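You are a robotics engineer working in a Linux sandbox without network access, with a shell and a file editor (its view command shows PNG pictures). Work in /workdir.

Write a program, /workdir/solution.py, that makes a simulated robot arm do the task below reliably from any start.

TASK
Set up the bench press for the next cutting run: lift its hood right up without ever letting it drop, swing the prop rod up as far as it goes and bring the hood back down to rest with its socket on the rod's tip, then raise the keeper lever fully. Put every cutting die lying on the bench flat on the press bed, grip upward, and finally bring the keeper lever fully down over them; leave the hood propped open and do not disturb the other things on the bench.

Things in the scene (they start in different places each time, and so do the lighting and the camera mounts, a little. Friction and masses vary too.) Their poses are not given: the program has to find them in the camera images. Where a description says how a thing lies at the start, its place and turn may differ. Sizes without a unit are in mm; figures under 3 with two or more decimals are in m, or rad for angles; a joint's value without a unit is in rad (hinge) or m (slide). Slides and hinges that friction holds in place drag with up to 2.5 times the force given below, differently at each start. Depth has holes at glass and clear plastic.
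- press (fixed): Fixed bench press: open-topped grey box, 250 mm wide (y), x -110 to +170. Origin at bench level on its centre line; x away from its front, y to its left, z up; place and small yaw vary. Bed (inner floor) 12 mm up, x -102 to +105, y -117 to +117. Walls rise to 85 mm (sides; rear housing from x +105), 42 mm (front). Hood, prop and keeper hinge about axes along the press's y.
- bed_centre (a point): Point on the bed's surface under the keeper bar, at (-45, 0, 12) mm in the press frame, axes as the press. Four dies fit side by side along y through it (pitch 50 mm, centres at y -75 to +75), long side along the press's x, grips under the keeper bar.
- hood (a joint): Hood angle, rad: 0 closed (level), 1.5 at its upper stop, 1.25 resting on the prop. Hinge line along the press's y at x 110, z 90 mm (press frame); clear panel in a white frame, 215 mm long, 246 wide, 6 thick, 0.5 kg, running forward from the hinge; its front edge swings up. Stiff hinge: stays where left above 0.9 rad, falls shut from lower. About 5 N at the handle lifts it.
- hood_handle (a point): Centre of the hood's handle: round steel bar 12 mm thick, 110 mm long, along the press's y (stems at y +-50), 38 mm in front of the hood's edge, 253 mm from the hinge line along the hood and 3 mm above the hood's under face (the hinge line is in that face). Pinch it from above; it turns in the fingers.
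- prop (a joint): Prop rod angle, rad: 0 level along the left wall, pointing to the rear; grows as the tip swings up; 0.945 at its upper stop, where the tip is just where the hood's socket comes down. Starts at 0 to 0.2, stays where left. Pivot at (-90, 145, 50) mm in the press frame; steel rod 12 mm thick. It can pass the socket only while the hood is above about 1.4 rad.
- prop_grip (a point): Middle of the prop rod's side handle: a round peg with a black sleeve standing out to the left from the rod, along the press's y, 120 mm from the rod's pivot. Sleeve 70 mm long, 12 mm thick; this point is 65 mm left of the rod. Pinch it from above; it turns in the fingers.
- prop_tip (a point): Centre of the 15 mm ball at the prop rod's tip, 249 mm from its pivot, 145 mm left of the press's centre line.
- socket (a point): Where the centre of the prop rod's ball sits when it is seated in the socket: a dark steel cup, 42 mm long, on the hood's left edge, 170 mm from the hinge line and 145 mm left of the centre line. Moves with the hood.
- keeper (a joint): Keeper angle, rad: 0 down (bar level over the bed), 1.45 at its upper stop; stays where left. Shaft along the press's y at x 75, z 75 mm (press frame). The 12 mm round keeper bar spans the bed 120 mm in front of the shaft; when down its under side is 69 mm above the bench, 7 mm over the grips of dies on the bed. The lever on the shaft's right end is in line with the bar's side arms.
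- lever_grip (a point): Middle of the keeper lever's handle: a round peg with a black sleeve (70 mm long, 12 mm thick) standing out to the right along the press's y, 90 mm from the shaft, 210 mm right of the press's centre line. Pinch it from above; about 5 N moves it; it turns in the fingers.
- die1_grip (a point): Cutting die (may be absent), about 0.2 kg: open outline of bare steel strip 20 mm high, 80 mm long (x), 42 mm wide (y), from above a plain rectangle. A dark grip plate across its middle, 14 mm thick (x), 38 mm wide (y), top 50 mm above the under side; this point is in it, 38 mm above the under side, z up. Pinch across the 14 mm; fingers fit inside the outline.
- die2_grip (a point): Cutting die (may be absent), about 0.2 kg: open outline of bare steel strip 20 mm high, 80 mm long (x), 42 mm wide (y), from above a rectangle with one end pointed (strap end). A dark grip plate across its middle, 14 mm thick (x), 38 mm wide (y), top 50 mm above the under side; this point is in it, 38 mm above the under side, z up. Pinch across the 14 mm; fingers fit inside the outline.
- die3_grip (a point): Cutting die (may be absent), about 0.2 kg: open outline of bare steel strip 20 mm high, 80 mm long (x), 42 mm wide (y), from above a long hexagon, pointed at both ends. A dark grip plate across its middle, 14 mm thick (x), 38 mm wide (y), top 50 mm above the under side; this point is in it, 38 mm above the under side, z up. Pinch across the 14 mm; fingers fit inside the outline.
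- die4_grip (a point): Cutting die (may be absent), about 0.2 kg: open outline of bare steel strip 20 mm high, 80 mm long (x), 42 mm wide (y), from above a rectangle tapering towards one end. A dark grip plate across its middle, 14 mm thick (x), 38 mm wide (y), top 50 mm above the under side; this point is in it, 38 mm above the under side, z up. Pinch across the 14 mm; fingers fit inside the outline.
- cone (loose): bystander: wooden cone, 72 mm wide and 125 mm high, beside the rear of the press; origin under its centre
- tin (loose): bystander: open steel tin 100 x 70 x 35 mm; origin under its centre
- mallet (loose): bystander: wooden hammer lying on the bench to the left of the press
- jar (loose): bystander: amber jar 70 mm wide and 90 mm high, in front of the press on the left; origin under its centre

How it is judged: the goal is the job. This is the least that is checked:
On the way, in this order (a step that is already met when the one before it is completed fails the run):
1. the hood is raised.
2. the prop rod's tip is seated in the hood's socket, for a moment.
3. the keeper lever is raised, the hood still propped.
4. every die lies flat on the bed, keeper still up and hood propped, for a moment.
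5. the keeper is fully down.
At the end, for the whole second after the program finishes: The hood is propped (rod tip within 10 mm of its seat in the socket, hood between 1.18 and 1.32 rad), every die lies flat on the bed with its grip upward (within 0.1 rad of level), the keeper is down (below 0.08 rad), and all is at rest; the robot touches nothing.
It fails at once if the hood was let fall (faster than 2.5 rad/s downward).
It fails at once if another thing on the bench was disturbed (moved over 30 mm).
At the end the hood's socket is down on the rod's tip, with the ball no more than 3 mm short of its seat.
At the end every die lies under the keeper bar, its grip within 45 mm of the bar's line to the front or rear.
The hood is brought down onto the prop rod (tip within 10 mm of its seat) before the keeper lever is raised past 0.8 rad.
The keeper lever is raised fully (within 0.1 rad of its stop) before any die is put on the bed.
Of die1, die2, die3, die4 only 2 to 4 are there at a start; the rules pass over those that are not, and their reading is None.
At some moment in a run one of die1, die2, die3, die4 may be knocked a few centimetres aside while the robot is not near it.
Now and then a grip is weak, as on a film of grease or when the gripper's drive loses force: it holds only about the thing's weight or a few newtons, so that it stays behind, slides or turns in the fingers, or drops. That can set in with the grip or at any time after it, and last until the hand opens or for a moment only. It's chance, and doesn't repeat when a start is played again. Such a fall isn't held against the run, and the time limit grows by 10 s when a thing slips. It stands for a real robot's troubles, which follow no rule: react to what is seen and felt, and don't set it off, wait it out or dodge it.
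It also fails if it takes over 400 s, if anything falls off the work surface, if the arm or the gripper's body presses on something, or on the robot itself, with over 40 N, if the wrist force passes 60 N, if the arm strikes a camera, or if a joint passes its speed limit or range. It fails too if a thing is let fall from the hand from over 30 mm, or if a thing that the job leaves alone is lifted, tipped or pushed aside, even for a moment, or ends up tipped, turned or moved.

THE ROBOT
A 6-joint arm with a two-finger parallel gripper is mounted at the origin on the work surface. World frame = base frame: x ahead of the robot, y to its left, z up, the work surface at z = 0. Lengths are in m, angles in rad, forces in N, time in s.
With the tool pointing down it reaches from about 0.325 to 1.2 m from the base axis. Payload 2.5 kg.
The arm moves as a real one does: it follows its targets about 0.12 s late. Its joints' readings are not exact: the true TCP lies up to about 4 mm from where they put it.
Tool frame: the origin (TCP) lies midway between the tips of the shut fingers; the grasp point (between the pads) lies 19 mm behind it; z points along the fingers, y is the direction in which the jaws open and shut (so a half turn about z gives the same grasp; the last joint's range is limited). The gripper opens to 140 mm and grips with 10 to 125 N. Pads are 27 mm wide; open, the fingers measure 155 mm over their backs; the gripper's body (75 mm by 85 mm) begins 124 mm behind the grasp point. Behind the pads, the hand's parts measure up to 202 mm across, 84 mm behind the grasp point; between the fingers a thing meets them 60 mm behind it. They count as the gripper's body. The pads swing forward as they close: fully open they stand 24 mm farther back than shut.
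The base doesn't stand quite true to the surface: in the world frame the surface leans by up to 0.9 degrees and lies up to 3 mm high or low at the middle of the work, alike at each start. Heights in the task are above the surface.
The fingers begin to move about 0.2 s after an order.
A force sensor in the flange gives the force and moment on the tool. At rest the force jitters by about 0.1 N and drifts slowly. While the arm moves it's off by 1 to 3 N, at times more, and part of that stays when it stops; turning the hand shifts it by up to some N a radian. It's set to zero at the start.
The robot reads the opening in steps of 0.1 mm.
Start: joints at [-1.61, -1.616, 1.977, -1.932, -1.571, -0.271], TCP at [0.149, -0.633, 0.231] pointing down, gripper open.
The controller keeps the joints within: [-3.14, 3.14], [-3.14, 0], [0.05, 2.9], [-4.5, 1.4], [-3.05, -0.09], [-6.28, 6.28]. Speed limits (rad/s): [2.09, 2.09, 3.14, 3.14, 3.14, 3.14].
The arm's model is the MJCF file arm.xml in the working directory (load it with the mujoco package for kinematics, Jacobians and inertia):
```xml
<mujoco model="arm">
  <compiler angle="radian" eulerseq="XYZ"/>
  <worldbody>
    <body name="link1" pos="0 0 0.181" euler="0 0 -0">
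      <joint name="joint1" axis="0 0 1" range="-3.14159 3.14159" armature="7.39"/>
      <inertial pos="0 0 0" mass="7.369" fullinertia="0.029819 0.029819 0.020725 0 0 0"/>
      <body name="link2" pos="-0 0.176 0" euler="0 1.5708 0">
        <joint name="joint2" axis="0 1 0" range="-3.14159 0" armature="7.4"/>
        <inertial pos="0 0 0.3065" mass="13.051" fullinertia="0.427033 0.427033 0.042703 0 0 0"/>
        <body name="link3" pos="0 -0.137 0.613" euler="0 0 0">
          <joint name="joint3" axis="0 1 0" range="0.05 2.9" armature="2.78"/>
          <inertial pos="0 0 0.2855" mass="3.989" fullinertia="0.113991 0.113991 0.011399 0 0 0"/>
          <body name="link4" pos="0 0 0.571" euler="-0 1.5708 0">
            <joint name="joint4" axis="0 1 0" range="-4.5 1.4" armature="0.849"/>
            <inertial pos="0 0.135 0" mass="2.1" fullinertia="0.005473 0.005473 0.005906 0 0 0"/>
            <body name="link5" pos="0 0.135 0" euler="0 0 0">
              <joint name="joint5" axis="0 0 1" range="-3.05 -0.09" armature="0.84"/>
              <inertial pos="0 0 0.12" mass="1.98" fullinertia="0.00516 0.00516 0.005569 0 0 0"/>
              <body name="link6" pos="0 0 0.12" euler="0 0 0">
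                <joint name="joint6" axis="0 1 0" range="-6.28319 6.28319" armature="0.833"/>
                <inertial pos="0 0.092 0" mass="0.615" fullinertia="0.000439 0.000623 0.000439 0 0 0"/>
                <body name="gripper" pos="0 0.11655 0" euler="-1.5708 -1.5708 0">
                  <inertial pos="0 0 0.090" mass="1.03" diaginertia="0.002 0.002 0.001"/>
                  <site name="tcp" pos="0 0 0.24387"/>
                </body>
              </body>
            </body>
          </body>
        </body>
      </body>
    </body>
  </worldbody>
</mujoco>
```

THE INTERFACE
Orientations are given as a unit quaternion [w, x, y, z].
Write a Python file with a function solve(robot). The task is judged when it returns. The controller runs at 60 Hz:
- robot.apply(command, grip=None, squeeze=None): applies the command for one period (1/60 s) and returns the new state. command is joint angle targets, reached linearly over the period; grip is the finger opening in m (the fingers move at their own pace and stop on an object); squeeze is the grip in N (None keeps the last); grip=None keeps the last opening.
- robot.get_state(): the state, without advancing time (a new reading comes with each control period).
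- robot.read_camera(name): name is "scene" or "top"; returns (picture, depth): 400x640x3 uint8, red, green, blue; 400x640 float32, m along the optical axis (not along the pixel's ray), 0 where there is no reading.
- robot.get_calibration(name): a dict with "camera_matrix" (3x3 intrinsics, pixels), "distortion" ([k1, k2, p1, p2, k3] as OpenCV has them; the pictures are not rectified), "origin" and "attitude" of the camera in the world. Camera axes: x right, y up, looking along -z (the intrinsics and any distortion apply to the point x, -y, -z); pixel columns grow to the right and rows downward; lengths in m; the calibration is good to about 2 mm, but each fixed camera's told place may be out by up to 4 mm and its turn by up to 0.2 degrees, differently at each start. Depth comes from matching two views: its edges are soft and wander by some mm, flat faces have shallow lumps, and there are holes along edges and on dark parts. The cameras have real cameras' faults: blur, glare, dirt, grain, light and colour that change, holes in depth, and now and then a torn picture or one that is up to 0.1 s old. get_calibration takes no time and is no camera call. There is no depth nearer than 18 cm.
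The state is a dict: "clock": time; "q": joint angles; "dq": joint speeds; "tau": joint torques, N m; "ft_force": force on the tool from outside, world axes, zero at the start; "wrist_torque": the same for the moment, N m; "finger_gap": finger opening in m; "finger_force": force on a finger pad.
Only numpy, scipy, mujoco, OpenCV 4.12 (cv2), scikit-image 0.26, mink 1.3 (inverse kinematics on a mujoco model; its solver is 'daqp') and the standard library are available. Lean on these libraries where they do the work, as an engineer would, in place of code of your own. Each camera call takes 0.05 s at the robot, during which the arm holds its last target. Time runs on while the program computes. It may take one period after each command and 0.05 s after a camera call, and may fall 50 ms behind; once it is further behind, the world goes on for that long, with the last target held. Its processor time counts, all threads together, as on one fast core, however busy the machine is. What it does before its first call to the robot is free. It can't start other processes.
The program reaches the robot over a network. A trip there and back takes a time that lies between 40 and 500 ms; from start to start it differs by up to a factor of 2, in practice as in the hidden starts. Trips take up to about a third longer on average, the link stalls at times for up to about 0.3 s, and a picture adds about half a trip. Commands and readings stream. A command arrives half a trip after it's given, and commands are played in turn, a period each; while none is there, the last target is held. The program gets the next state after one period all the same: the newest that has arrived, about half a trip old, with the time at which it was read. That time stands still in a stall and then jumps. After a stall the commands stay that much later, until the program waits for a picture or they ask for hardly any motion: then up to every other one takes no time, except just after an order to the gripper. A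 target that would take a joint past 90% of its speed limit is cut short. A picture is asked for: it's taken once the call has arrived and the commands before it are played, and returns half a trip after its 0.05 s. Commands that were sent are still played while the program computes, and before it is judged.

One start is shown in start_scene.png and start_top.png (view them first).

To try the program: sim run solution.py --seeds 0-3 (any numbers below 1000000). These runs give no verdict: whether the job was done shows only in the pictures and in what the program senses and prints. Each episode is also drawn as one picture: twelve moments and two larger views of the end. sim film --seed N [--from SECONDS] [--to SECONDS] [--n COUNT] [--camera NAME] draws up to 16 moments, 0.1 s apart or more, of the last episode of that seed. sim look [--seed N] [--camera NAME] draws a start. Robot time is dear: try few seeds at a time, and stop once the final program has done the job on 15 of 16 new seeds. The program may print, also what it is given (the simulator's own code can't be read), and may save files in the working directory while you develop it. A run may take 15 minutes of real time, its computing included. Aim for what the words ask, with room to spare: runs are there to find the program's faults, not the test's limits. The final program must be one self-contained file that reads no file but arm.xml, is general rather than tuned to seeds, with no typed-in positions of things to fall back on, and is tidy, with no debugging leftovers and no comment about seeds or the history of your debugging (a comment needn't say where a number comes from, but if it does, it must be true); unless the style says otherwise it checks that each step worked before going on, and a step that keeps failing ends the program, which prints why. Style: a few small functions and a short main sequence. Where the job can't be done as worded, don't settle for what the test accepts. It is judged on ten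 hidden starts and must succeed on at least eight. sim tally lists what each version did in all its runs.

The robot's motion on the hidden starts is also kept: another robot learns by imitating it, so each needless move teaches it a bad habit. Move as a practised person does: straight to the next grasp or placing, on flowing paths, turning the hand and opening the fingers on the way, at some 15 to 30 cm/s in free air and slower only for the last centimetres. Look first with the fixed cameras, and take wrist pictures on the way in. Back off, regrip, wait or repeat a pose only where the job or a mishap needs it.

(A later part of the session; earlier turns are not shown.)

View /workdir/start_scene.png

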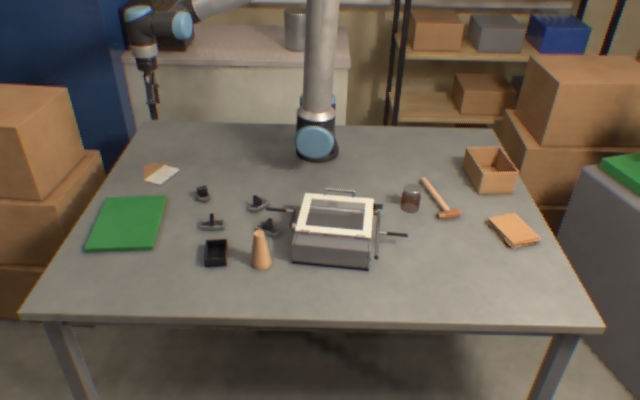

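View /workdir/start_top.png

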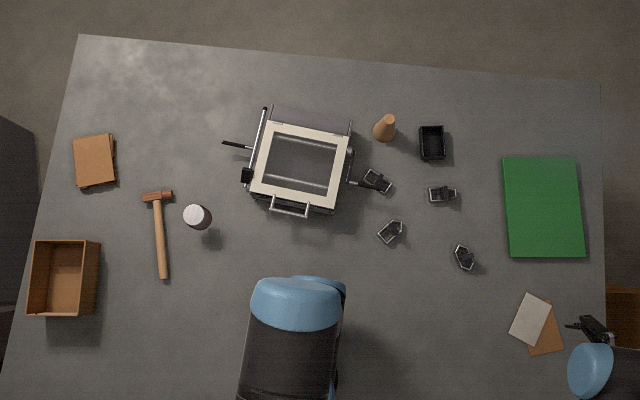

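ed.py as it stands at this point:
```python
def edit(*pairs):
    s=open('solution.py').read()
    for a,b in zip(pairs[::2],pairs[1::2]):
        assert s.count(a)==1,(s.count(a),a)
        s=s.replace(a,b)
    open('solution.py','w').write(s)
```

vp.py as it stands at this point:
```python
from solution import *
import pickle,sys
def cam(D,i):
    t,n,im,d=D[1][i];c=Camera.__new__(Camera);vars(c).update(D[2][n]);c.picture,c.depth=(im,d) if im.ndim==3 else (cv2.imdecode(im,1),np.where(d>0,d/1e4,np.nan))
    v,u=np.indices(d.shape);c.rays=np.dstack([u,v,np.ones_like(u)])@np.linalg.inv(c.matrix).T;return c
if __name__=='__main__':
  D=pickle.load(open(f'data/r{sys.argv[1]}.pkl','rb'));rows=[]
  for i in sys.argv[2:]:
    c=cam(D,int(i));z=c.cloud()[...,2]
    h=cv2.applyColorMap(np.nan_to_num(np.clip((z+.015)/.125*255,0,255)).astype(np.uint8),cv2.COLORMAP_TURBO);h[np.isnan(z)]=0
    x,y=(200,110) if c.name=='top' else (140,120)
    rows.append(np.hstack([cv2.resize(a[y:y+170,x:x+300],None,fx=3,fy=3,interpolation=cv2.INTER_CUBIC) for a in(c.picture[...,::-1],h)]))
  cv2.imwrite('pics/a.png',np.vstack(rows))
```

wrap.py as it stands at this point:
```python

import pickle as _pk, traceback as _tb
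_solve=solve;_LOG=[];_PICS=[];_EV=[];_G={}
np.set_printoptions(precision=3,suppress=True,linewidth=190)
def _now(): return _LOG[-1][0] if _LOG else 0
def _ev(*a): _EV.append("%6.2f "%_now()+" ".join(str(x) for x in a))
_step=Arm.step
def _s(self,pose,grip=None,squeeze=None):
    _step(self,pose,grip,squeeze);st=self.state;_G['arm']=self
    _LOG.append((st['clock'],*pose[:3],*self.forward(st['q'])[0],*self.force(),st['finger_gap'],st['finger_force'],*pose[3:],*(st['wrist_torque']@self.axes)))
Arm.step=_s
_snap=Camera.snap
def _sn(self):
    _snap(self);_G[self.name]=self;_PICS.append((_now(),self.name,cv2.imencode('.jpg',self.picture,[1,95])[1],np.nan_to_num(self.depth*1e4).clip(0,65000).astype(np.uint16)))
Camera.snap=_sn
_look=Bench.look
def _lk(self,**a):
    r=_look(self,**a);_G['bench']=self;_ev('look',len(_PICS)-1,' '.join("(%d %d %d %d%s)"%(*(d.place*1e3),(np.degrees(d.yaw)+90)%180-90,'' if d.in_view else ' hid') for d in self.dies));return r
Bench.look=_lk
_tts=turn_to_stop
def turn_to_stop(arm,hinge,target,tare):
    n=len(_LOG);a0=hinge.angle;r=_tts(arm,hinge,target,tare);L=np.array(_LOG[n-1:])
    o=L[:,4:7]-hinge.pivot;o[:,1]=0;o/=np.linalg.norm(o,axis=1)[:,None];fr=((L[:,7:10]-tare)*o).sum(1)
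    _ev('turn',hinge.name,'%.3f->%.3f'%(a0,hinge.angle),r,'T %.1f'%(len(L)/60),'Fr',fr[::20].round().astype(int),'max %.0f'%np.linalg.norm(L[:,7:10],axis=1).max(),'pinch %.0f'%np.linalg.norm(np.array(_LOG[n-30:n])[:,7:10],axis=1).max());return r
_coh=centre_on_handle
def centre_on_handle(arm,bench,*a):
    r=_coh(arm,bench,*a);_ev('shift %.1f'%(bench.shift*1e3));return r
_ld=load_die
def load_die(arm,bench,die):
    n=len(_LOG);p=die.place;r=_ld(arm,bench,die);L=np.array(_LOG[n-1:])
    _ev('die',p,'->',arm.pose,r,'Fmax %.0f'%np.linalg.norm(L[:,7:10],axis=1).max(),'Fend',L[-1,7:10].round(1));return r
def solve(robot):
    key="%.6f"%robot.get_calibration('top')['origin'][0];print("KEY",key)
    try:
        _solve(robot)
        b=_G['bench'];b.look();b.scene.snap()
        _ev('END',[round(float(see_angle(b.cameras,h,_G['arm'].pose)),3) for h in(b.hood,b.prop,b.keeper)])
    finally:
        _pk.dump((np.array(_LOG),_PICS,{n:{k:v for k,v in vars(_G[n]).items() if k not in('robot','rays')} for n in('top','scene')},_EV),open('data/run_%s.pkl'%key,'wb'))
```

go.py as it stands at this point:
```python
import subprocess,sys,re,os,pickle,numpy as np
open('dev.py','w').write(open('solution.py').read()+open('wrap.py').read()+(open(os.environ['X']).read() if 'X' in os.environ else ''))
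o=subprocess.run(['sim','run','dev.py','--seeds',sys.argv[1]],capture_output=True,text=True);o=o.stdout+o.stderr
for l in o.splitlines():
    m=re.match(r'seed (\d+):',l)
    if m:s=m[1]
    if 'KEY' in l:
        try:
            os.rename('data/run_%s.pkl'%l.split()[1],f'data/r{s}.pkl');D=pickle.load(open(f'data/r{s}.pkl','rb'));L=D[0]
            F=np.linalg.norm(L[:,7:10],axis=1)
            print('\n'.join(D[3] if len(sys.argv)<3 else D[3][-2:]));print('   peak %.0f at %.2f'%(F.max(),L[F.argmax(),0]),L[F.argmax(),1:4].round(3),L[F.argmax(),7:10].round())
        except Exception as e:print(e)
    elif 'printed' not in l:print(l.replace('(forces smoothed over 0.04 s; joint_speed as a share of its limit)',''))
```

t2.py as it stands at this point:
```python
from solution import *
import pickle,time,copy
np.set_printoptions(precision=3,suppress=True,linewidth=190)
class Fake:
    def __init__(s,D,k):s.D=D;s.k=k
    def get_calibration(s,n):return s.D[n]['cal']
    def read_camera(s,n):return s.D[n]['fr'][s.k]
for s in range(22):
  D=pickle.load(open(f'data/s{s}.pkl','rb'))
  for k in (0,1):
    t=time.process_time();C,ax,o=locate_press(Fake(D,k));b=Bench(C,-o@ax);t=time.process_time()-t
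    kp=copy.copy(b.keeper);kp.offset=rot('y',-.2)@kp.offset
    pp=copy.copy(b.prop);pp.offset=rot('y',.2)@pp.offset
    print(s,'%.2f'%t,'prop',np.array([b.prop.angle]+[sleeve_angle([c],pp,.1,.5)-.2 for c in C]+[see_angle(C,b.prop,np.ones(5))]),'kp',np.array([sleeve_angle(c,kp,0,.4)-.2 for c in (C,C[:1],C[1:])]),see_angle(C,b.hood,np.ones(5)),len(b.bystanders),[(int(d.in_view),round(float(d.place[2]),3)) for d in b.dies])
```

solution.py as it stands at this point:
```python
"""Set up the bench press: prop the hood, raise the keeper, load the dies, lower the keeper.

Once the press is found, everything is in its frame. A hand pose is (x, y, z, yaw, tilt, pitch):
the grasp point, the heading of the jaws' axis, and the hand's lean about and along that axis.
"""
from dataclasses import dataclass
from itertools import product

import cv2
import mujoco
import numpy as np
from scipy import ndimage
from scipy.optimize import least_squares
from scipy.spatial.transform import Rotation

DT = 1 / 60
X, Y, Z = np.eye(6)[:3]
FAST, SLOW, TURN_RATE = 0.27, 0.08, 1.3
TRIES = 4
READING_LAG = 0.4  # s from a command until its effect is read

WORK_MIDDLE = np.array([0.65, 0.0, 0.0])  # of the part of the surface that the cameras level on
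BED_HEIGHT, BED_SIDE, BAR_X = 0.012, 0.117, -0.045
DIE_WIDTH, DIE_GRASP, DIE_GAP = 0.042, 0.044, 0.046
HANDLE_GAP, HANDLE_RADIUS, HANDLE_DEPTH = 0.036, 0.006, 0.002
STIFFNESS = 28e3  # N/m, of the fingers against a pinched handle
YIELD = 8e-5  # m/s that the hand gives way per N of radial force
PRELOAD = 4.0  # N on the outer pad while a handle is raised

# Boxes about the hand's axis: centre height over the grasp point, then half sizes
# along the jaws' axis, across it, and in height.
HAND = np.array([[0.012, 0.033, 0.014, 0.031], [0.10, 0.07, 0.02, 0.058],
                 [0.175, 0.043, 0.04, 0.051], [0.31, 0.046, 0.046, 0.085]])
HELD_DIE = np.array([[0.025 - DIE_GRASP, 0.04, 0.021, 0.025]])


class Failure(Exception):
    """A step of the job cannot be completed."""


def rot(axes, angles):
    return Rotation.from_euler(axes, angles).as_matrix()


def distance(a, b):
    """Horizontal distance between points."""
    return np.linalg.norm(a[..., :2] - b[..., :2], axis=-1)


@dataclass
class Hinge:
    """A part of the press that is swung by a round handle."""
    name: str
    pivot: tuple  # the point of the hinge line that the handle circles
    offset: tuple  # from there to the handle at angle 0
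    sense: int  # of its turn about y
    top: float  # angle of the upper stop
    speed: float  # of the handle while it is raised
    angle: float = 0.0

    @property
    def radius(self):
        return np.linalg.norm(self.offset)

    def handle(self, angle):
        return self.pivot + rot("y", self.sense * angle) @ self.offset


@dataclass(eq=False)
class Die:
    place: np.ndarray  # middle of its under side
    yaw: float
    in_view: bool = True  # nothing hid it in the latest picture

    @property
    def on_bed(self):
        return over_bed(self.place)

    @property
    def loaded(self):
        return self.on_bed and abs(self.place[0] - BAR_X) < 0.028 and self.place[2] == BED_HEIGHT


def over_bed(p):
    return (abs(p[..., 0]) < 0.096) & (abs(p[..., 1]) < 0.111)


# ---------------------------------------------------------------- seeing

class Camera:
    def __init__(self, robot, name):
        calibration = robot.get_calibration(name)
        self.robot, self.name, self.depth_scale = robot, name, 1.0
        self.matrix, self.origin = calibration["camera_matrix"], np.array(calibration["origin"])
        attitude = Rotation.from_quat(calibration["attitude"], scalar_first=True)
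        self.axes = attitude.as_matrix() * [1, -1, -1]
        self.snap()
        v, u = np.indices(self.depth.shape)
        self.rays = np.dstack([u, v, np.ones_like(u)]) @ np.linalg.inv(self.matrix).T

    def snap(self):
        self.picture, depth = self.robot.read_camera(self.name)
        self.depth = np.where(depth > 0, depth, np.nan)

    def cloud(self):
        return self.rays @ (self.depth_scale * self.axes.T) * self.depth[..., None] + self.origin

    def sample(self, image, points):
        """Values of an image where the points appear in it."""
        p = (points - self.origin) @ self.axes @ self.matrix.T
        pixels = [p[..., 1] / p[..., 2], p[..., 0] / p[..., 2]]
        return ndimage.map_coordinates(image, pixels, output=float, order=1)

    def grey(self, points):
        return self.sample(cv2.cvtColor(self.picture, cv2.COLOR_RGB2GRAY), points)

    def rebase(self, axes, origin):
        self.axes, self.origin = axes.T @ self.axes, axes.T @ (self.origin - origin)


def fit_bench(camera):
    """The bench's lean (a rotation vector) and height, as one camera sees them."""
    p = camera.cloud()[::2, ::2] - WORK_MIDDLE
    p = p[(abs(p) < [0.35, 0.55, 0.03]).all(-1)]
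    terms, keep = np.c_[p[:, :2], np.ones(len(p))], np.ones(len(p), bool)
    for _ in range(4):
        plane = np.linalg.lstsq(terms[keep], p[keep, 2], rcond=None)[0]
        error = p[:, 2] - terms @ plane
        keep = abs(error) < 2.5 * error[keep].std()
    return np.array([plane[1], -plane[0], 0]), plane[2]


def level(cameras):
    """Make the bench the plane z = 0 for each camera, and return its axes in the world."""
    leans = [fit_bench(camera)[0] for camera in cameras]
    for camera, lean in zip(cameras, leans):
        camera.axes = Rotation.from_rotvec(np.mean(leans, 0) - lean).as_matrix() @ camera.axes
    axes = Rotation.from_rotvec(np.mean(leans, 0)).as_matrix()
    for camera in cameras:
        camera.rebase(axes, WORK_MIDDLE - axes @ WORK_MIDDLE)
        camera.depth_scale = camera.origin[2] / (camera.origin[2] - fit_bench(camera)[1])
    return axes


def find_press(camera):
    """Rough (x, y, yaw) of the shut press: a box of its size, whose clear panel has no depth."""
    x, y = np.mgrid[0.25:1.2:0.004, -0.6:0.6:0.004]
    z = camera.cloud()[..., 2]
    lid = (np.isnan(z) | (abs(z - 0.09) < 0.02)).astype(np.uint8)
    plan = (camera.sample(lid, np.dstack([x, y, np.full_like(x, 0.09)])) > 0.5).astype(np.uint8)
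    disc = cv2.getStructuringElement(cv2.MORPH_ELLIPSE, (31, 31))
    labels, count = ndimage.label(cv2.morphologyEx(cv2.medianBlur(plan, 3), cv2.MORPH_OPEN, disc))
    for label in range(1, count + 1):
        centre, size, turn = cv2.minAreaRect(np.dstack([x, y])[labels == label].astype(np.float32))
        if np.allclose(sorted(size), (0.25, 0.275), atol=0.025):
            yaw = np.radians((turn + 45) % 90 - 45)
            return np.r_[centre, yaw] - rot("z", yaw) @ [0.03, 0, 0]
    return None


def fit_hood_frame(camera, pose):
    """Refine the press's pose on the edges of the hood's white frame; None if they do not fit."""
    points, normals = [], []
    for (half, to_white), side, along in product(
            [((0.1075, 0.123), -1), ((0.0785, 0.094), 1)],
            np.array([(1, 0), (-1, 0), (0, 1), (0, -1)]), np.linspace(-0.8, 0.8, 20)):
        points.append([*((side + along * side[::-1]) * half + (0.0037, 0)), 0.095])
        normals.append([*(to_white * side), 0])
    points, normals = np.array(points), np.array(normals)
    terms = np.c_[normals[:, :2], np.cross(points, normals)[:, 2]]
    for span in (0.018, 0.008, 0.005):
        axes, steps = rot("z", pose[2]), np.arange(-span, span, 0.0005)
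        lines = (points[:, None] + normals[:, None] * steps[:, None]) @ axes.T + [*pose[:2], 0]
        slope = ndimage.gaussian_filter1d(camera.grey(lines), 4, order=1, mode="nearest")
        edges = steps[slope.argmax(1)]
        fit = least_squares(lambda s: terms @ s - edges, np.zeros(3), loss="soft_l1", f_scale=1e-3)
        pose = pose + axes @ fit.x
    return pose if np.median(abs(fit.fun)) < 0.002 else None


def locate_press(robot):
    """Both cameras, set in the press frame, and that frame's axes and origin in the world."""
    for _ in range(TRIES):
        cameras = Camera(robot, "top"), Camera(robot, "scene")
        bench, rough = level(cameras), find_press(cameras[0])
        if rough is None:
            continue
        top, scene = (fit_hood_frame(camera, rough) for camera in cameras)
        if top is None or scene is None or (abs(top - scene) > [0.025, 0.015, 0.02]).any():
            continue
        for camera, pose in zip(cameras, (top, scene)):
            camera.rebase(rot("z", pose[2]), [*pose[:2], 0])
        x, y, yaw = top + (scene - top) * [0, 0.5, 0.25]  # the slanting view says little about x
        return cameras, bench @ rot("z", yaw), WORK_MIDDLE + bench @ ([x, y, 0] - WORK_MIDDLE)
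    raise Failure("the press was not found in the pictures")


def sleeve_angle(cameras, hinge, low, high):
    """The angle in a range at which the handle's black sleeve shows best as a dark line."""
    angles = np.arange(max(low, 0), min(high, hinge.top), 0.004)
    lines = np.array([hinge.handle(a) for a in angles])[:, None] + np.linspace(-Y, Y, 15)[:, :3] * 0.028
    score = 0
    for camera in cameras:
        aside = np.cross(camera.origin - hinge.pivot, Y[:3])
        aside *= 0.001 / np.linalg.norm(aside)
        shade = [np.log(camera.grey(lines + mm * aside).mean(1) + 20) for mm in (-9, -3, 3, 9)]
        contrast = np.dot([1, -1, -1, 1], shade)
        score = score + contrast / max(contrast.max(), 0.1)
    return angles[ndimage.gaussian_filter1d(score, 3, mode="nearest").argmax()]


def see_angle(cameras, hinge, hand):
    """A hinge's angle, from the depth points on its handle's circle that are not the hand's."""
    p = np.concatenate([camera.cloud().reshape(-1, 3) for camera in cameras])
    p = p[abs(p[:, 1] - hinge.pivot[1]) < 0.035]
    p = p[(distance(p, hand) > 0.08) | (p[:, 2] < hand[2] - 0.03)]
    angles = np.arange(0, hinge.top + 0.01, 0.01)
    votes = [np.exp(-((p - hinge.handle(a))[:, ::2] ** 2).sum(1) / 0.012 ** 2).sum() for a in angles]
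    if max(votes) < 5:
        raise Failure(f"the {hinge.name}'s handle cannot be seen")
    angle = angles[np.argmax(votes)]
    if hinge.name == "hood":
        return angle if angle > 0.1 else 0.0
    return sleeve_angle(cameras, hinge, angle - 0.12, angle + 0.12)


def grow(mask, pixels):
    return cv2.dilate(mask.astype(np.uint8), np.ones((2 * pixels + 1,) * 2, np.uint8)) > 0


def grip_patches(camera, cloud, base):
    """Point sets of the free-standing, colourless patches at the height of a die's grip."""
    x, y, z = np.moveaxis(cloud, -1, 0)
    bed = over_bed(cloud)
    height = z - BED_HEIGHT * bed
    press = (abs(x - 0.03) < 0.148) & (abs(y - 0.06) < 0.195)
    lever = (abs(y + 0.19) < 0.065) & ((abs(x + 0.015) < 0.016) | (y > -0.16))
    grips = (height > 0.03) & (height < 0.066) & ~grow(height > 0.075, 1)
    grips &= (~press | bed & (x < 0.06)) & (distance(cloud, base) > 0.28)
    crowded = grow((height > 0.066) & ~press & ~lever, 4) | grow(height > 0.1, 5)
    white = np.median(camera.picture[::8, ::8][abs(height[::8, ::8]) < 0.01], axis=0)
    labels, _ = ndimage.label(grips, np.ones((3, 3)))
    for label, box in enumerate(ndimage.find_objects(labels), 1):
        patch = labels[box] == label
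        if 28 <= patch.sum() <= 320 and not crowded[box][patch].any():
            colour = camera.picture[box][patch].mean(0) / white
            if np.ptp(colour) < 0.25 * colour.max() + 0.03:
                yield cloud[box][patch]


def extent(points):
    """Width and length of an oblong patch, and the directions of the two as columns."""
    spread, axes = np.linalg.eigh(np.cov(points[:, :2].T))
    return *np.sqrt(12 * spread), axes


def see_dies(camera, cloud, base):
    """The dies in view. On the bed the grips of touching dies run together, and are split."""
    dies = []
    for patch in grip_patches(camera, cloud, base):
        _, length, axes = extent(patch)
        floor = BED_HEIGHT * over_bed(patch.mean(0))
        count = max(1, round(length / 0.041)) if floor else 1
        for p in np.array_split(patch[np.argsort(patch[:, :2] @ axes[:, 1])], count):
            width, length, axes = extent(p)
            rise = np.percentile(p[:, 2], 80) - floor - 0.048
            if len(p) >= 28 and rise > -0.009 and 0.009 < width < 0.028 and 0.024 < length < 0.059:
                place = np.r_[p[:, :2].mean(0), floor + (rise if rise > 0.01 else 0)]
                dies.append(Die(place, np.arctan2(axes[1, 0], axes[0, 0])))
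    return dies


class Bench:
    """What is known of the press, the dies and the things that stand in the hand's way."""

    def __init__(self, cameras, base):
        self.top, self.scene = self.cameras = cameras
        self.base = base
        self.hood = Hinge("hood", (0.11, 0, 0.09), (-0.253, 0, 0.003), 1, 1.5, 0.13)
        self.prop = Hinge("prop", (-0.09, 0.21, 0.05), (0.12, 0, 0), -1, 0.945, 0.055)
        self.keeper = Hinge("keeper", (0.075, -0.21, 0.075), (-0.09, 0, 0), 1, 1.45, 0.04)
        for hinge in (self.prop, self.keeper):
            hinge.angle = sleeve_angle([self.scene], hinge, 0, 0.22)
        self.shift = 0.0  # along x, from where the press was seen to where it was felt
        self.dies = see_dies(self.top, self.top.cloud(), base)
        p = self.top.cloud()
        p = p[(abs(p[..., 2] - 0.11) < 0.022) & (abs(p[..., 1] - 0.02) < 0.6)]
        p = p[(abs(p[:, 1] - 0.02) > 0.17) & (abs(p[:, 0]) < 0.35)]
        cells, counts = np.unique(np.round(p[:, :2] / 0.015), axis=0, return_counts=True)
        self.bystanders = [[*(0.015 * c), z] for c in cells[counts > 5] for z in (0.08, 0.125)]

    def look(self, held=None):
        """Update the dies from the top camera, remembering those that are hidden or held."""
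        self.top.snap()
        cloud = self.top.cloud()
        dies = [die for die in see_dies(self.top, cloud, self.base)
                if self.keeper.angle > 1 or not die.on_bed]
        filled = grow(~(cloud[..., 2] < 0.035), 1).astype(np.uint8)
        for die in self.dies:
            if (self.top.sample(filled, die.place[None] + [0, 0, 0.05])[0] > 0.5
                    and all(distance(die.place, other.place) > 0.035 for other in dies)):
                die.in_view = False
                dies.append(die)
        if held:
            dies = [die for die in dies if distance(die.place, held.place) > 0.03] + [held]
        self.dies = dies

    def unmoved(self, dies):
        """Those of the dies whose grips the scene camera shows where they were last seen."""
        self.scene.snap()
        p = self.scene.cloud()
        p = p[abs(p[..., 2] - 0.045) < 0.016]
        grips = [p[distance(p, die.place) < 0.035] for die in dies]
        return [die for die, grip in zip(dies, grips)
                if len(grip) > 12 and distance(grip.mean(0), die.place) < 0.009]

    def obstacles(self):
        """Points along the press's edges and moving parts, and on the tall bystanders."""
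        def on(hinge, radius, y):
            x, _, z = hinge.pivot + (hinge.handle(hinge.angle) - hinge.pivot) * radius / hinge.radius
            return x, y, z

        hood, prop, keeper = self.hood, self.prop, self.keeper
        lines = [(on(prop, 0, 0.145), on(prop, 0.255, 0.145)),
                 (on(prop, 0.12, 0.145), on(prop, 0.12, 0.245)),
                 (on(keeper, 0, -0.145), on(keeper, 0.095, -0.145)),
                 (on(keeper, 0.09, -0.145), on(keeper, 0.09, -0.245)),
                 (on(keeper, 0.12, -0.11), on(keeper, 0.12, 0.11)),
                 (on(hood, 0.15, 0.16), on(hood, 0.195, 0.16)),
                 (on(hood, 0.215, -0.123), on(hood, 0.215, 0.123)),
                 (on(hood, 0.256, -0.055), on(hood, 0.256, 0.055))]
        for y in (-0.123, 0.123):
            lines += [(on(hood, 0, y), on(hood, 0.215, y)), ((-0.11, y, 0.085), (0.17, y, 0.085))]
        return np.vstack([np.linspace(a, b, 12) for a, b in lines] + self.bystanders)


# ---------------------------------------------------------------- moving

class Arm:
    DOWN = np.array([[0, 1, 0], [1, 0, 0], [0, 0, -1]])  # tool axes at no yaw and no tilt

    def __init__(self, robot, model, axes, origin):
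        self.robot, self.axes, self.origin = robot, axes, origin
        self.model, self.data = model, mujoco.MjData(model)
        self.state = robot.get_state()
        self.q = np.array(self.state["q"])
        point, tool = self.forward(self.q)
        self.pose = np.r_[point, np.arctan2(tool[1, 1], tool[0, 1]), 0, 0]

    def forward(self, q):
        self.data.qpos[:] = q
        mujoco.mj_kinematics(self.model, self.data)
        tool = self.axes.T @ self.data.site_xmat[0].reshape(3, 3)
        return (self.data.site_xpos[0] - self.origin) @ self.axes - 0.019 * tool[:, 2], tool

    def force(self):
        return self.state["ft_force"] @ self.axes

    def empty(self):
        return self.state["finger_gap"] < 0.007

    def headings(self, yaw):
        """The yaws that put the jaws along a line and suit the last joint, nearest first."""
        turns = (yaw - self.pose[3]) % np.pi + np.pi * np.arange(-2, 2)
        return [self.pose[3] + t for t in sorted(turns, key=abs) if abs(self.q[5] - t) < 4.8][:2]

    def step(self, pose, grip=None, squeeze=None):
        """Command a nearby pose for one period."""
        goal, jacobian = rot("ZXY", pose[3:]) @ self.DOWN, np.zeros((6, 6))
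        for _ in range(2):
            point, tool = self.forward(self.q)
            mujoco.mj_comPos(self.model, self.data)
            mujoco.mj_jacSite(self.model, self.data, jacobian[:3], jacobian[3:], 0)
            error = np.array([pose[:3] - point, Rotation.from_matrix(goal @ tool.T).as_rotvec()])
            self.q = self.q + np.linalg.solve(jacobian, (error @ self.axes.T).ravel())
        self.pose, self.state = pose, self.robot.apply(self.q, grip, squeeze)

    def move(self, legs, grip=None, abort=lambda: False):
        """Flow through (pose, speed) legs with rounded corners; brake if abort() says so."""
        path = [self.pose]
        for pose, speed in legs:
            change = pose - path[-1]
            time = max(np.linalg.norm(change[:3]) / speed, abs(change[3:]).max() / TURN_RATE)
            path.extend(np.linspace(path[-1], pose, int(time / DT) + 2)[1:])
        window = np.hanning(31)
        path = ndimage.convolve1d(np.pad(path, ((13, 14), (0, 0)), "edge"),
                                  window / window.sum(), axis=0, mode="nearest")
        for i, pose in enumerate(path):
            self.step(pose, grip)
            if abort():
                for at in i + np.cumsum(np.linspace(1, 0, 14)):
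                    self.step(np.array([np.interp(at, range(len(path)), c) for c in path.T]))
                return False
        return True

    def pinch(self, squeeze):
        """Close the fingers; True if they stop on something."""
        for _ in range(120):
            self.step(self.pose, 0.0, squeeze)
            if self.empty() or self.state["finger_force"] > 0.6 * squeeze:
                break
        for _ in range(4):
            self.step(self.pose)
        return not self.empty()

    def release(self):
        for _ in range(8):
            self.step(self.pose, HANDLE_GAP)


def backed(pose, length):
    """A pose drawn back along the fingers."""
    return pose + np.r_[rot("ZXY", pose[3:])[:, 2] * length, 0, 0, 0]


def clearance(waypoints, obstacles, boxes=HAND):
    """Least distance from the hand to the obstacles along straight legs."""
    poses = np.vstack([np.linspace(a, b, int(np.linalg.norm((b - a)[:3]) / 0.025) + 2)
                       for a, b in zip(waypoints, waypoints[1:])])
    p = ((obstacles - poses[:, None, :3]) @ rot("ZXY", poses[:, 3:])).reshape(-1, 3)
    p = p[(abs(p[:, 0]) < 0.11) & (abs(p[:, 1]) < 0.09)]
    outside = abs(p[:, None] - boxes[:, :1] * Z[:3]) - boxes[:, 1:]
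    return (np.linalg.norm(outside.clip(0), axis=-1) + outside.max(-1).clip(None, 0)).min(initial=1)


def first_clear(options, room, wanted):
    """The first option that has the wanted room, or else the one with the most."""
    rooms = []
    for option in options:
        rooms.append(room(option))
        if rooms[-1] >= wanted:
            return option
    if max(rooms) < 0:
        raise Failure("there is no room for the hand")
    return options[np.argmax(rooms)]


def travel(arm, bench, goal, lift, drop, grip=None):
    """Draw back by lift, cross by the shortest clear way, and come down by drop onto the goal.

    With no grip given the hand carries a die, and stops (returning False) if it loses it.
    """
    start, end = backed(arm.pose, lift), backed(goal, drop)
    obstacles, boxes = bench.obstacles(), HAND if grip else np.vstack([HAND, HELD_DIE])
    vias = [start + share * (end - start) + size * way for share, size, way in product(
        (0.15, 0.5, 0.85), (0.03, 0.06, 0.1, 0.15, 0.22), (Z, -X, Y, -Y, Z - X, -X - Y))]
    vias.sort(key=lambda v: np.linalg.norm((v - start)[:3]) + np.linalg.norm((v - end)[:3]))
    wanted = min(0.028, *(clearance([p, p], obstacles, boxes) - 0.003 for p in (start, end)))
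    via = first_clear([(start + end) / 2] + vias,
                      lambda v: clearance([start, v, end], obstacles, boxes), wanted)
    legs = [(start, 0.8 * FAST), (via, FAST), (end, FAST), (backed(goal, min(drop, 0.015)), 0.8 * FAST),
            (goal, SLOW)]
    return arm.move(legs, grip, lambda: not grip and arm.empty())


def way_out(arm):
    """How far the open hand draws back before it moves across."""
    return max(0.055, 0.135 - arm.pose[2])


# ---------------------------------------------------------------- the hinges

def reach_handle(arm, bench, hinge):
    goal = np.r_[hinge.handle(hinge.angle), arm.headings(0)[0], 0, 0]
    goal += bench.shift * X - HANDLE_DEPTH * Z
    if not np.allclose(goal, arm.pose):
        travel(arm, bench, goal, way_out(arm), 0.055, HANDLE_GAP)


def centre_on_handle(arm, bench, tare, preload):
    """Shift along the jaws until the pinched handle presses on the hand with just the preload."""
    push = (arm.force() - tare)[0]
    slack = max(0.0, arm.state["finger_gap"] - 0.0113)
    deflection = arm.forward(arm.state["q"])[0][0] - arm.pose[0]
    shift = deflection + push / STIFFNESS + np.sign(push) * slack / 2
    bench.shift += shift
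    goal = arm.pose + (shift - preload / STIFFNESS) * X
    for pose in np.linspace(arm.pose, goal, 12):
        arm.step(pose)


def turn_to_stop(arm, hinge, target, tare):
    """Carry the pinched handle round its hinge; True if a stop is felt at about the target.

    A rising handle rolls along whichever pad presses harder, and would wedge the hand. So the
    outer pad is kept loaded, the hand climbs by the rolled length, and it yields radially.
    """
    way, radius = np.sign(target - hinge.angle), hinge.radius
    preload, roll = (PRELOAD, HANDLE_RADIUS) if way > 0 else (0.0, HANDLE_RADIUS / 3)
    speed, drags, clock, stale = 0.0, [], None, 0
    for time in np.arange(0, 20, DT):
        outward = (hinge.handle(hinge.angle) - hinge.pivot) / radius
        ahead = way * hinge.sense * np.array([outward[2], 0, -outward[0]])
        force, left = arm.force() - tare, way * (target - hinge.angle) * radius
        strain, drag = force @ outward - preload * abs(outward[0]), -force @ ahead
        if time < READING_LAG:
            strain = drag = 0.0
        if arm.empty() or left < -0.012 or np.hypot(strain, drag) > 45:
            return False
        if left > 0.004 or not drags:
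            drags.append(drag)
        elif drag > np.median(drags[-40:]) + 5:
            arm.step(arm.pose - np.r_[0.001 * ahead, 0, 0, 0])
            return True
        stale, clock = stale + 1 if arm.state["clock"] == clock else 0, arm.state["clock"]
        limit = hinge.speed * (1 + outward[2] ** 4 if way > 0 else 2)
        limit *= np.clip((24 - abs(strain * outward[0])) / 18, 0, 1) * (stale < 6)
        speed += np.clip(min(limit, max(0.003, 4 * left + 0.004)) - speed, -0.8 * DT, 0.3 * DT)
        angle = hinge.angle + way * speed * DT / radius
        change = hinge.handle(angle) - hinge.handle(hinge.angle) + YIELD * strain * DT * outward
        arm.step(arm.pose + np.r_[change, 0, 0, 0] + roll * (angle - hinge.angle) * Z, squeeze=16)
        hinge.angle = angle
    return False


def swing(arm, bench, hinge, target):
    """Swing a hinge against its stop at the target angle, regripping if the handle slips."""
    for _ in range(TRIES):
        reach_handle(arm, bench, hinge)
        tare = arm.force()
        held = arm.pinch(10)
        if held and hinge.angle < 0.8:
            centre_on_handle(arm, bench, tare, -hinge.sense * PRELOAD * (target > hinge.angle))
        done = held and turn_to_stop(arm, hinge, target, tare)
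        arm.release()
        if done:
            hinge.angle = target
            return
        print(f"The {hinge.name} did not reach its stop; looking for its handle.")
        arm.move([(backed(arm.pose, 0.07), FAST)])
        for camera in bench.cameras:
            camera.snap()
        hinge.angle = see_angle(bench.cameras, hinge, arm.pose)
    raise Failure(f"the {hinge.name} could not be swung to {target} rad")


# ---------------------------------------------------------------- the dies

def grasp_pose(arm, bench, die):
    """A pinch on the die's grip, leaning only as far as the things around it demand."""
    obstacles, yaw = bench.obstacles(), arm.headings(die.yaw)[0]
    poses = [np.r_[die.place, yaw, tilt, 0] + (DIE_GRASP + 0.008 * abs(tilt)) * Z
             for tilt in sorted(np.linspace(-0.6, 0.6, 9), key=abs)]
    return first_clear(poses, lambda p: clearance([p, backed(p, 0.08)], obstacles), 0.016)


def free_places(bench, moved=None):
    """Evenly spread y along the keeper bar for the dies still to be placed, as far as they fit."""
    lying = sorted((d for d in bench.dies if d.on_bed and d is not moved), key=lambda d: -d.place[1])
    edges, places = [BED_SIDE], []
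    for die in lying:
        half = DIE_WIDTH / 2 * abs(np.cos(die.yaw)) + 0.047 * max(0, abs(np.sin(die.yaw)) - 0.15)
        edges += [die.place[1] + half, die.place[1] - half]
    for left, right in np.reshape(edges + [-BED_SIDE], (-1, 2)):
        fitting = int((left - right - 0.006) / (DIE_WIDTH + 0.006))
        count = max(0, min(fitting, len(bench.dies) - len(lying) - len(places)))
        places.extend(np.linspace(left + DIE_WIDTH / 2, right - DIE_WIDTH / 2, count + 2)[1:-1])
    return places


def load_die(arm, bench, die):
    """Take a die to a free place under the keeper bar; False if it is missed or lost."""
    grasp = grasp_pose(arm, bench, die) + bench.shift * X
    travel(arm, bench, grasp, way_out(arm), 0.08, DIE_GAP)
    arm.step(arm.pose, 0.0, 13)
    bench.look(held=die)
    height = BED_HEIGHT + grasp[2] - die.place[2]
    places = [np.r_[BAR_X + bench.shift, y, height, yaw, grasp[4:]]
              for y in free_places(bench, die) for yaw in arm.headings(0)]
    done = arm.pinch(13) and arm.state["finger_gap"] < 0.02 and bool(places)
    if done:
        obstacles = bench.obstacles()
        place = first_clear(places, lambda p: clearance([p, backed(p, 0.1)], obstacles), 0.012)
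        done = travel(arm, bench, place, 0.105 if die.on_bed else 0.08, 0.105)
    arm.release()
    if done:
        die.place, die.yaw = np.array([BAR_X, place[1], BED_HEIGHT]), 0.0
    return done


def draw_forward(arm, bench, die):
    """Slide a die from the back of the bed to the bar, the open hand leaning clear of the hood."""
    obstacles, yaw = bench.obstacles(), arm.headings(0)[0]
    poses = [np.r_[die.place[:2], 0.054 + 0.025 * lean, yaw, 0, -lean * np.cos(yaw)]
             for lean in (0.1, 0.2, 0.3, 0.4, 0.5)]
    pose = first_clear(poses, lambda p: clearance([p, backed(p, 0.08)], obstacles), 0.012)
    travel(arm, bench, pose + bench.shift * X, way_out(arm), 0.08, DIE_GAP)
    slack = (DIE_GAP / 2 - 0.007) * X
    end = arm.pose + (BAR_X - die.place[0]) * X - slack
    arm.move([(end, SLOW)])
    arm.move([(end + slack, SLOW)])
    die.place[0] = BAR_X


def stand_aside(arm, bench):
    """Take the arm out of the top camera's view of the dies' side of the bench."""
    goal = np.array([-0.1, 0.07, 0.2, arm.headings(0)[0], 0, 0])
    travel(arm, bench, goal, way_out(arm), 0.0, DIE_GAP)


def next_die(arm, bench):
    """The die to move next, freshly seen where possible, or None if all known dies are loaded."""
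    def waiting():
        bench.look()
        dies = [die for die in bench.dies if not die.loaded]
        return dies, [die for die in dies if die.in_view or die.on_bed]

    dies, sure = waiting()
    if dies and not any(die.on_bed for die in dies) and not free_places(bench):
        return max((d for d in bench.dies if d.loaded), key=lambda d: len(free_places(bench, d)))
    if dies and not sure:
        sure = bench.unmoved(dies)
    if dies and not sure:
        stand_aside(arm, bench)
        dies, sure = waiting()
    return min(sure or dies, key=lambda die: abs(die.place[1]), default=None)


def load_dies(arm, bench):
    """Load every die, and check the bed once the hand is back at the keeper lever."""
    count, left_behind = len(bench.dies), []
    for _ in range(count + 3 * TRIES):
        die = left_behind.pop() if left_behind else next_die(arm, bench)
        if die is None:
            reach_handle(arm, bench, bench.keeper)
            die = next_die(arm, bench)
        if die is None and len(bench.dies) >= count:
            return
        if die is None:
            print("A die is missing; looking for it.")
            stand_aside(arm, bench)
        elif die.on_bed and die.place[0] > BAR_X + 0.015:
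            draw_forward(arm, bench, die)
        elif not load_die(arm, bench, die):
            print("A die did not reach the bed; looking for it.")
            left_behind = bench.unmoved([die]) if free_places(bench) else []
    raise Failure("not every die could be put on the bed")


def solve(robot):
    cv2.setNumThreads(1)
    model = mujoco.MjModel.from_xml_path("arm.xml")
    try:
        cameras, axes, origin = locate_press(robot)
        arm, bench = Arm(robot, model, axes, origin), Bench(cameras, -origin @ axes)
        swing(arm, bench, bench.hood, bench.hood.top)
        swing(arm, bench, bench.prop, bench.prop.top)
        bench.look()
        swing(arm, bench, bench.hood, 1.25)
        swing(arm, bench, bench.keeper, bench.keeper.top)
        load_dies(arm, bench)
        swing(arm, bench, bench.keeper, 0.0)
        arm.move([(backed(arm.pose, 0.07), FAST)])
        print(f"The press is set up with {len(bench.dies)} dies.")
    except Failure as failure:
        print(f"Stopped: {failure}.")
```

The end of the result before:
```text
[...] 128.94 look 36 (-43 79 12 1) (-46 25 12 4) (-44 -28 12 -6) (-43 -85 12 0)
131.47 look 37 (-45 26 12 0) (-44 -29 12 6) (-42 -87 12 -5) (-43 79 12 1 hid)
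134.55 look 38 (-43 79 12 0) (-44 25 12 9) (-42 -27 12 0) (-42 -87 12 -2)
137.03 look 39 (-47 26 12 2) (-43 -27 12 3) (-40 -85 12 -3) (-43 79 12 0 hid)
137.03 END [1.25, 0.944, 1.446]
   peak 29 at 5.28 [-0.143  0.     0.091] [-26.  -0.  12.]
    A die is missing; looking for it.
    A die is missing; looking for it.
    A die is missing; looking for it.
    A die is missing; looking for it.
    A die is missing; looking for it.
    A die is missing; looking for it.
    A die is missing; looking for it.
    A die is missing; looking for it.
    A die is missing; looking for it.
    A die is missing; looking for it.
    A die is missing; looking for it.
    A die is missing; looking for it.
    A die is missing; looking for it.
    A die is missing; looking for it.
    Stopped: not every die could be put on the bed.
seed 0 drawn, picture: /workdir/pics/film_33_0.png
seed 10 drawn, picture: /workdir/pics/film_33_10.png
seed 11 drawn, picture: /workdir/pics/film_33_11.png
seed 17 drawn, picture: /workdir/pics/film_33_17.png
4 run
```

```bash
cd /workdir; python - <<'E'
from ed import edit
s=open('solution.py').read()
def between(a,b): return s[s.index(a):s.index(b)]
edit(between("    def sample(self","    def grey("),'''    def project(self, points):
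        p = (points - self.origin) @ self.axes @ self.matrix.T
        return p[..., :2] / p[..., 2:]

    def sample(self, image, points):
        """Values of an image where the points appear in it."""
        pixels = np.moveaxis(self.project(points), -1, 0)[::-1]
        return ndimage.map_coordinates(image, pixels, output=float, order=1)

''',
"def grip_patches(camera, cloud, base):","def grip_patches(camera, cloud, ignored):",
between("    lever = (abs(y + 0.19)","    white = np.median"),'''    grips = (height > 0.03) & (height < 0.066) & (bed | ~press) & ~ignored
    crowded = grow((height > 0.075) & ~press & ~ignored, 4) | grow((height > 0.1) & ~ignored, 5)
''',
"def see_dies(camera, cloud, base):","def see_dies(camera, cloud, ignored):",
"in grip_patches(camera, cloud, base):","in grip_patches(camera, cloud, ignored):",
"        self.dies = see_dies(self.top, self.top.cloud(), base)\n","        self.dies, self.count = [], 0\n        self.update_dies()\n",
between("    def look(self","        filled = grow"),'''    def look(self, held=None):
        self.top.snap()
        self.update_dies(held)

    def update_dies(self, held=None):
        """Take the dies from the top camera's picture, remembering those hidden or held."""
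        cloud = self.top.cloud()
        ignored = (distance(cloud, self.base) < 0.28).astype(np.uint8)
        cv2.polylines(ignored, self.top.project(self.edges()).round().astype(np.int32), False, 1, 7)
        dies = see_dies(self.top, cloud, ignored > 0)
        self.count = max(self.count, len(dies))
''',
'''    def obstacles(self):
        """Points along the press's edges and moving parts, and on the tall bystanders."""
''','''    def edges(self):
        """The press's rims and moving parts as they now stand, as line segments."""
''',
"""                 (on(keeper, 0.12, -0.11), on(keeper, 0.12, 0.11)),
""","""                 (on(keeper, 0.12, -0.11), on(keeper, 0.12, 0.11)),
                 (on(keeper, 0, -0.145), on(keeper, 0, 0.12)),
""",
"""        return np.vstack([np.linspace(a, b, 12) for a, b in lines] + self.bystanders)
""","""        return np.array(lines)

    def obstacles(self):
        return np.vstack([np.linspace(a, b, 12) for a, b in self.edges()] + self.bystanders)
""",
"len(bench.dies) - len(lying) - len(places)))","to_place - len(places)))",
"    edges, places = [BED_SIDE], []\n","    edges, places, to_place = [BED_SIDE], [], max(bench.count, len(bench.dies)) - len(lying)\n",
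between("    count, left_behind = len","        elif die.on_bed and die.place[0]"),'''    left_behind, searches = [], 0
    for _ in range(bench.count + 3 * TRIES):
        die = left_behind.pop() if left_behind else next_die(arm, bench)
        if die is None and (searches or len(bench.dies) >= bench.count):
            reach_handle(arm, bench, bench.keeper)
            die = next_die(arm, bench)
        if die is None and len(bench.dies) >= bench.count:
            return
        if die is None:
            searches += 1
            if searches == TRIES:
                raise Failure("a die is nowhere to be seen with its grip upward")
            stand_aside(arm, bench)
''',
"""        swing(arm, bench, bench.keeper, bench.keeper.top)
        load_dies(arm, bench)
        swing(arm, bench, bench.keeper, 0.0)
""","        load_and_clamp(arm, bench)\n",
"def solve(robot):",'''def load_and_clamp(arm, bench):
    """Raise the keeper, load the dies and lower it; again if a die has left the bar meanwhile."""
    for _ in range(TRIES):
        swing(arm, bench, bench.keeper, bench.keeper.top)
        load_dies(arm, bench)
        swing(arm, bench, bench.keeper, 0.0)
        bench.look()
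        if all(die.on_bed and abs(die.place[0] - BAR_X) < 0.038 for die in bench.dies):
            return
    raise Failure("the dies do not stay under the keeper bar")


def solve(robot):''',
"    angle: float = 0.0\n","    preload: float  # N kept on the outer pad meanwhile\n    angle: float = 0.0\n",
"PRELOAD = 4.0  # N on the outer pad while a handle is raised\n","",
"1.5, 0.13)","1.5, 0.12, 0.5)","0.945, 0.055)","0.945, 0.055, 5)","1.45, 0.04)","1.45, 0.04, 4)",
"(PRELOAD, HANDLE_RADIUS) if way > 0 else (0.0, HANDLE_RADIUS / 3)","(hinge.preload, HANDLE_RADIUS, 0.0003) if way > 0 else (0, 0, 0.0022)",
"    preload, roll = ","    preload, roll, trail = ",
"4 * left + 0.004","4 * (left + trail)",
"-hinge.sense * PRELOAD *","-hinge.sense * hinge.preload *",
"""        arm.step(arm.pose + np.r_[change, 0, 0, 0] + roll * (angle - hinge.angle) * Z, squeeze=16)
""","""        change[2] += roll * (angle - hinge.angle)
        arm.step(arm.pose + np.r_[change, 0, 0, 0], squeeze=16 if time > 0.15 else None)
""",
'''        raise Failure(f"the {hinge.name}'s handle cannot be seen")
''',"        return None\n",
'''that are not the hand's."""
''','''that are not the hand's."""
    for camera in cameras:
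        camera.snap()
''',
"""        for camera in bench.cameras:
            camera.snap()
        hinge.angle = see_angle(bench.cameras, hinge, arm.pose)
""",'''        angle = see_angle(bench.cameras, hinge, arm.pose)
        if angle is None:
            stand_aside(arm, bench)
            angle = see_angle(bench.cameras, hinge, arm.pose)
        if angle is None:
            raise Failure(f"the {hinge.name}'s handle cannot be seen")
        hinge.angle = angle
''')
w=open('wrap.py').read()
w=w.replace("b=_G['bench'];b.look();b.scene.snap()","b=_G['bench'];b.look();b.scene.snap();Camera.snap=lambda s:0").replace("see_angle(b.cameras,h,_G['arm'].pose))","np.array(see_angle(b.cameras,h,_G['arm'].pose),float))")
open('wrap.py','w').write(w)
E
sed -i "s/t=time.process_time()-t/t=time.process_time()-t/" t2.py; python t2.py | awk '{print $1, gsub(/\(1,/,"")}' | tr '\n' ';'; cat > rp.py <<'E'
from vp import *
for s in sys.argv[1:]:
  D=pickle.load(open(f'data/r{s}.pkl','rb'));C=cam(D,0),cam(D,1);b=Bench(C,C[0].origin-[.23,0,0]);print('seed',s,b.count)
  tend=[float(e.split()[0]) for e in D[3] if 'keeper 1.450' in e]+[999];o=[]
  for i,p in enumerate(D[1][:24]):
    if p[1]=='top' and i>1:
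      b.prop.angle=.945;b.hood.angle=1.5 if i==2 else 1.25
      if i>2:b.keeper.angle=1.45 if p[0]<tend[0] else 0
      b.top=cam(D,i);b.dies=[];b.update_dies();o.append(f"{i}{'K' if i>2 and b.keeper.angle==0 else ''}:"+''.join("(%d %d %d)"%tuple(d.place*1e3) for d in b.dies))
  print(' '.join(o))
E
python rp.py 0 1 2 3 10 11 17
```

```text
0 4;0 4;1 4;1 4;2 4;2 4;3 3;3 3;4 3;4 3;5 2;5 2;6 2;6 2;7 4;7 4;8 3;8 3;9 4;9 4;10 4;10 4;11 4;11 4;12 4;12 4;13 3;13 3;14 4;14 4;15 4;15 4;16 4;16 4;17 2;17 2;18 4;18 4;19 3;19 3;20 2;20 2;21 4;21 4;seed 0 4
2:(77 -320 0)(40 -105 23)(-3 -104 24)(-29 -188 0)(-33 -393 0)(-135 -308 0) 3: 5: 6:(78 -319 0)(-35 -393 0)(-137 -309 0) 7:(78 -319 0)(-42 84 12) 8:(77 -318 0)(-34 -392 0) 9:(-42 84 12)(-44 25 12) 10:(-44 85 12)(-31 -392 0) 11:(-41 84 12)(-42 28 12)(-54 -22 12) 12:(-43 85 12) 13:(-43 85 12)(-44 27 12)(-45 -78 12)(-55 -21 12) 14K:
seed 1 4
2:(-25 -369 0)(-127 -459 0)(-166 -212 0)(-286 -302 0) 3:(-126 -459 0) 4:(-27 -367 0)(-166 -210 0)(-285 -301 0) 5:(-25 -367 0)(-129 -460 0)(-167 -211 0)(-284 -302 0) 6:(-27 -367 0)(-130 -459 0) 7:(-33 -356 0)(-128 -459 0)(-168 -212 0)(-285 -302 0) 8:(-129 -461 0) 9:(-57 -305 0)(-130 -460 0)(-285 -301 0) 10:(-56 -307 0)(-50 75 12)(-130 -462 0) 11:(-56 -309 0)(-130 -460 0) 12:(-49 24 12)(-50 77 12) 13:(-128 -461 0) 14:(-47 -27 12)(-51 25 12)(-51 75 12) 15:(-52 76 12) 17:(-48 -86 12)(-47 -27 12)(-52 25 12)(-49 74 12) 18:(-48 -85 12)(-48 -26 12) 20:(-50 -84 12)(-47 -27 12)(-49 26 12)(-50 75 12) 21:(-48 -85 12)(-48 -27 12) 23:(-49 -83 12)(-46 -29 12)(-48 25 12)(-50 74 12)
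seed 2 4
2:(92 -497 0)(41 -320 0)(-36 -426 0)(-45 -578 0) 3:(92 -499 0)(-45 -578 0) 4:(41 -321 0)(-35 -425 0) 5:(42 -320 0)(-36 -428 0)(-45 -577 0) 6:(-42 79 12)(-47 -577 0) 7:(43 -322 0)(-37 -426 0)(-45 -580 0) 8:(-42 80 12)(-46 -579 0) 9:(-37 -425 0)(-44 -580 0) 10:(-43 80 12)(-41 27 12)(-48 -578 0) 11:(-45 -580 0) 12:(-42 82 12)(-40 -30 12)(-62 43 12) 13: 14:(-40 -80 12)(-61 45 12)(-43 81 12)(-41 -31 12) 15K:(-62 45 12)
seed 3 3
2:(9 -398 0)(-158 -306 0)(-169 -447 0) 3:(-173 -446 0) 4:(7 -398 0)(-155 -307 0) 5:(-11 -328 0)(-156 -307 0) 6:(-8 -329 0)(-44 76 12) 7:(-9 -329 0) 8:(-45 76 12)(-42 29 12) 9: 10:(-45 74 12)(-43 29 12)(-43 -31 12) 11K:
seed 10 4
2:(125 -272 0)(25 -452 0)(-90 -405 0)(-201 -420 0) 3:(-200 -419 0) 4:(163 -274 0)(24 -452 0)(-90 -405 0) 5:(162 -274 0)(24 -453 0)(-91 -406 0) 6:(-44 80 12) 7:(24 -453 0)(-43 78 12)(-90 -406 0) 8:(-43 79 12)(-46 24 12) 9:(24 -453 0) 10:(-42 80 12)(-43 25 12)(-42 -27 12) 11:(-44 79 12) 12:(-42 79 12)(-44 25 12)(-44 -27 12)(-42 -87 12) 13:(-45 24 12)(-42 -26 12)(-41 -87 12) 14:(-44 79 12)(-46 26 12)(-42 -29 12)(-40 -86 12) 15:(-45 25 12)(-43 -29 12) 16:(-43 80 12)(-44 27 12)(-44 -27 12)(-42 -86 12) 17:(-45 26 12)(-44 -28 12)(-42 -87 12) 18:(-42 79 12)(-45 25 12)(-44 -28 12)(-41 -85 12) 19:(-45 25 12)(-44 -28 12)(-42 -87 12) 20:(-43 78 12)(-45 24 12)(-44 -28 12)(-41 -88 12) 21:(-44 27 12)(-43 -28 12)(-42 -88 12) 22:(-43 81 12)(-45 24 12)(-42 -26 12)(-43 -86 12) 23:(-47 25 12)(-43 -29 12)(-42 -87 12)
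seed 11 4
2:(31 -206 0)(25 -341 0)(-7 -498 0)(-204 -419 0) 3: 5: 6:(23 -341 0)(-5 -496 0)(-156 -399 0) 7:(-45 67 12) 9:(-44 70 12) 10:(-5 -499 0)(-156 -399 0) 11:(-45 69 12)(-44 13 12) 12:(-5 -498 0) 13:(-45 67 12)(-45 14 12)(-45 -42 12) 14:(-46 67 12)(-44 15 12)(-47 -44 12) 15:(-5 -503 0) 16:(-3 -502 0) 17:(-44 70 12)(-44 16 12)(-47 -33 12) 18:(-45 68 12) 19:(-46 68 12)(-44 16 12)(-47 -34 12)(-46 -84 12) 20K:(47 -104 12)(12 -105 12)
seed 17 2
2:(-117 -330 0)(-190 -141 0) 3:(-188 -141 0) 4:(-119 -332 0) 5:(-117 -331 0) 6:(-46 43 12) 7: 8:(-43 -50 12)(-59 45 12) 9K:(0 105 12)
```

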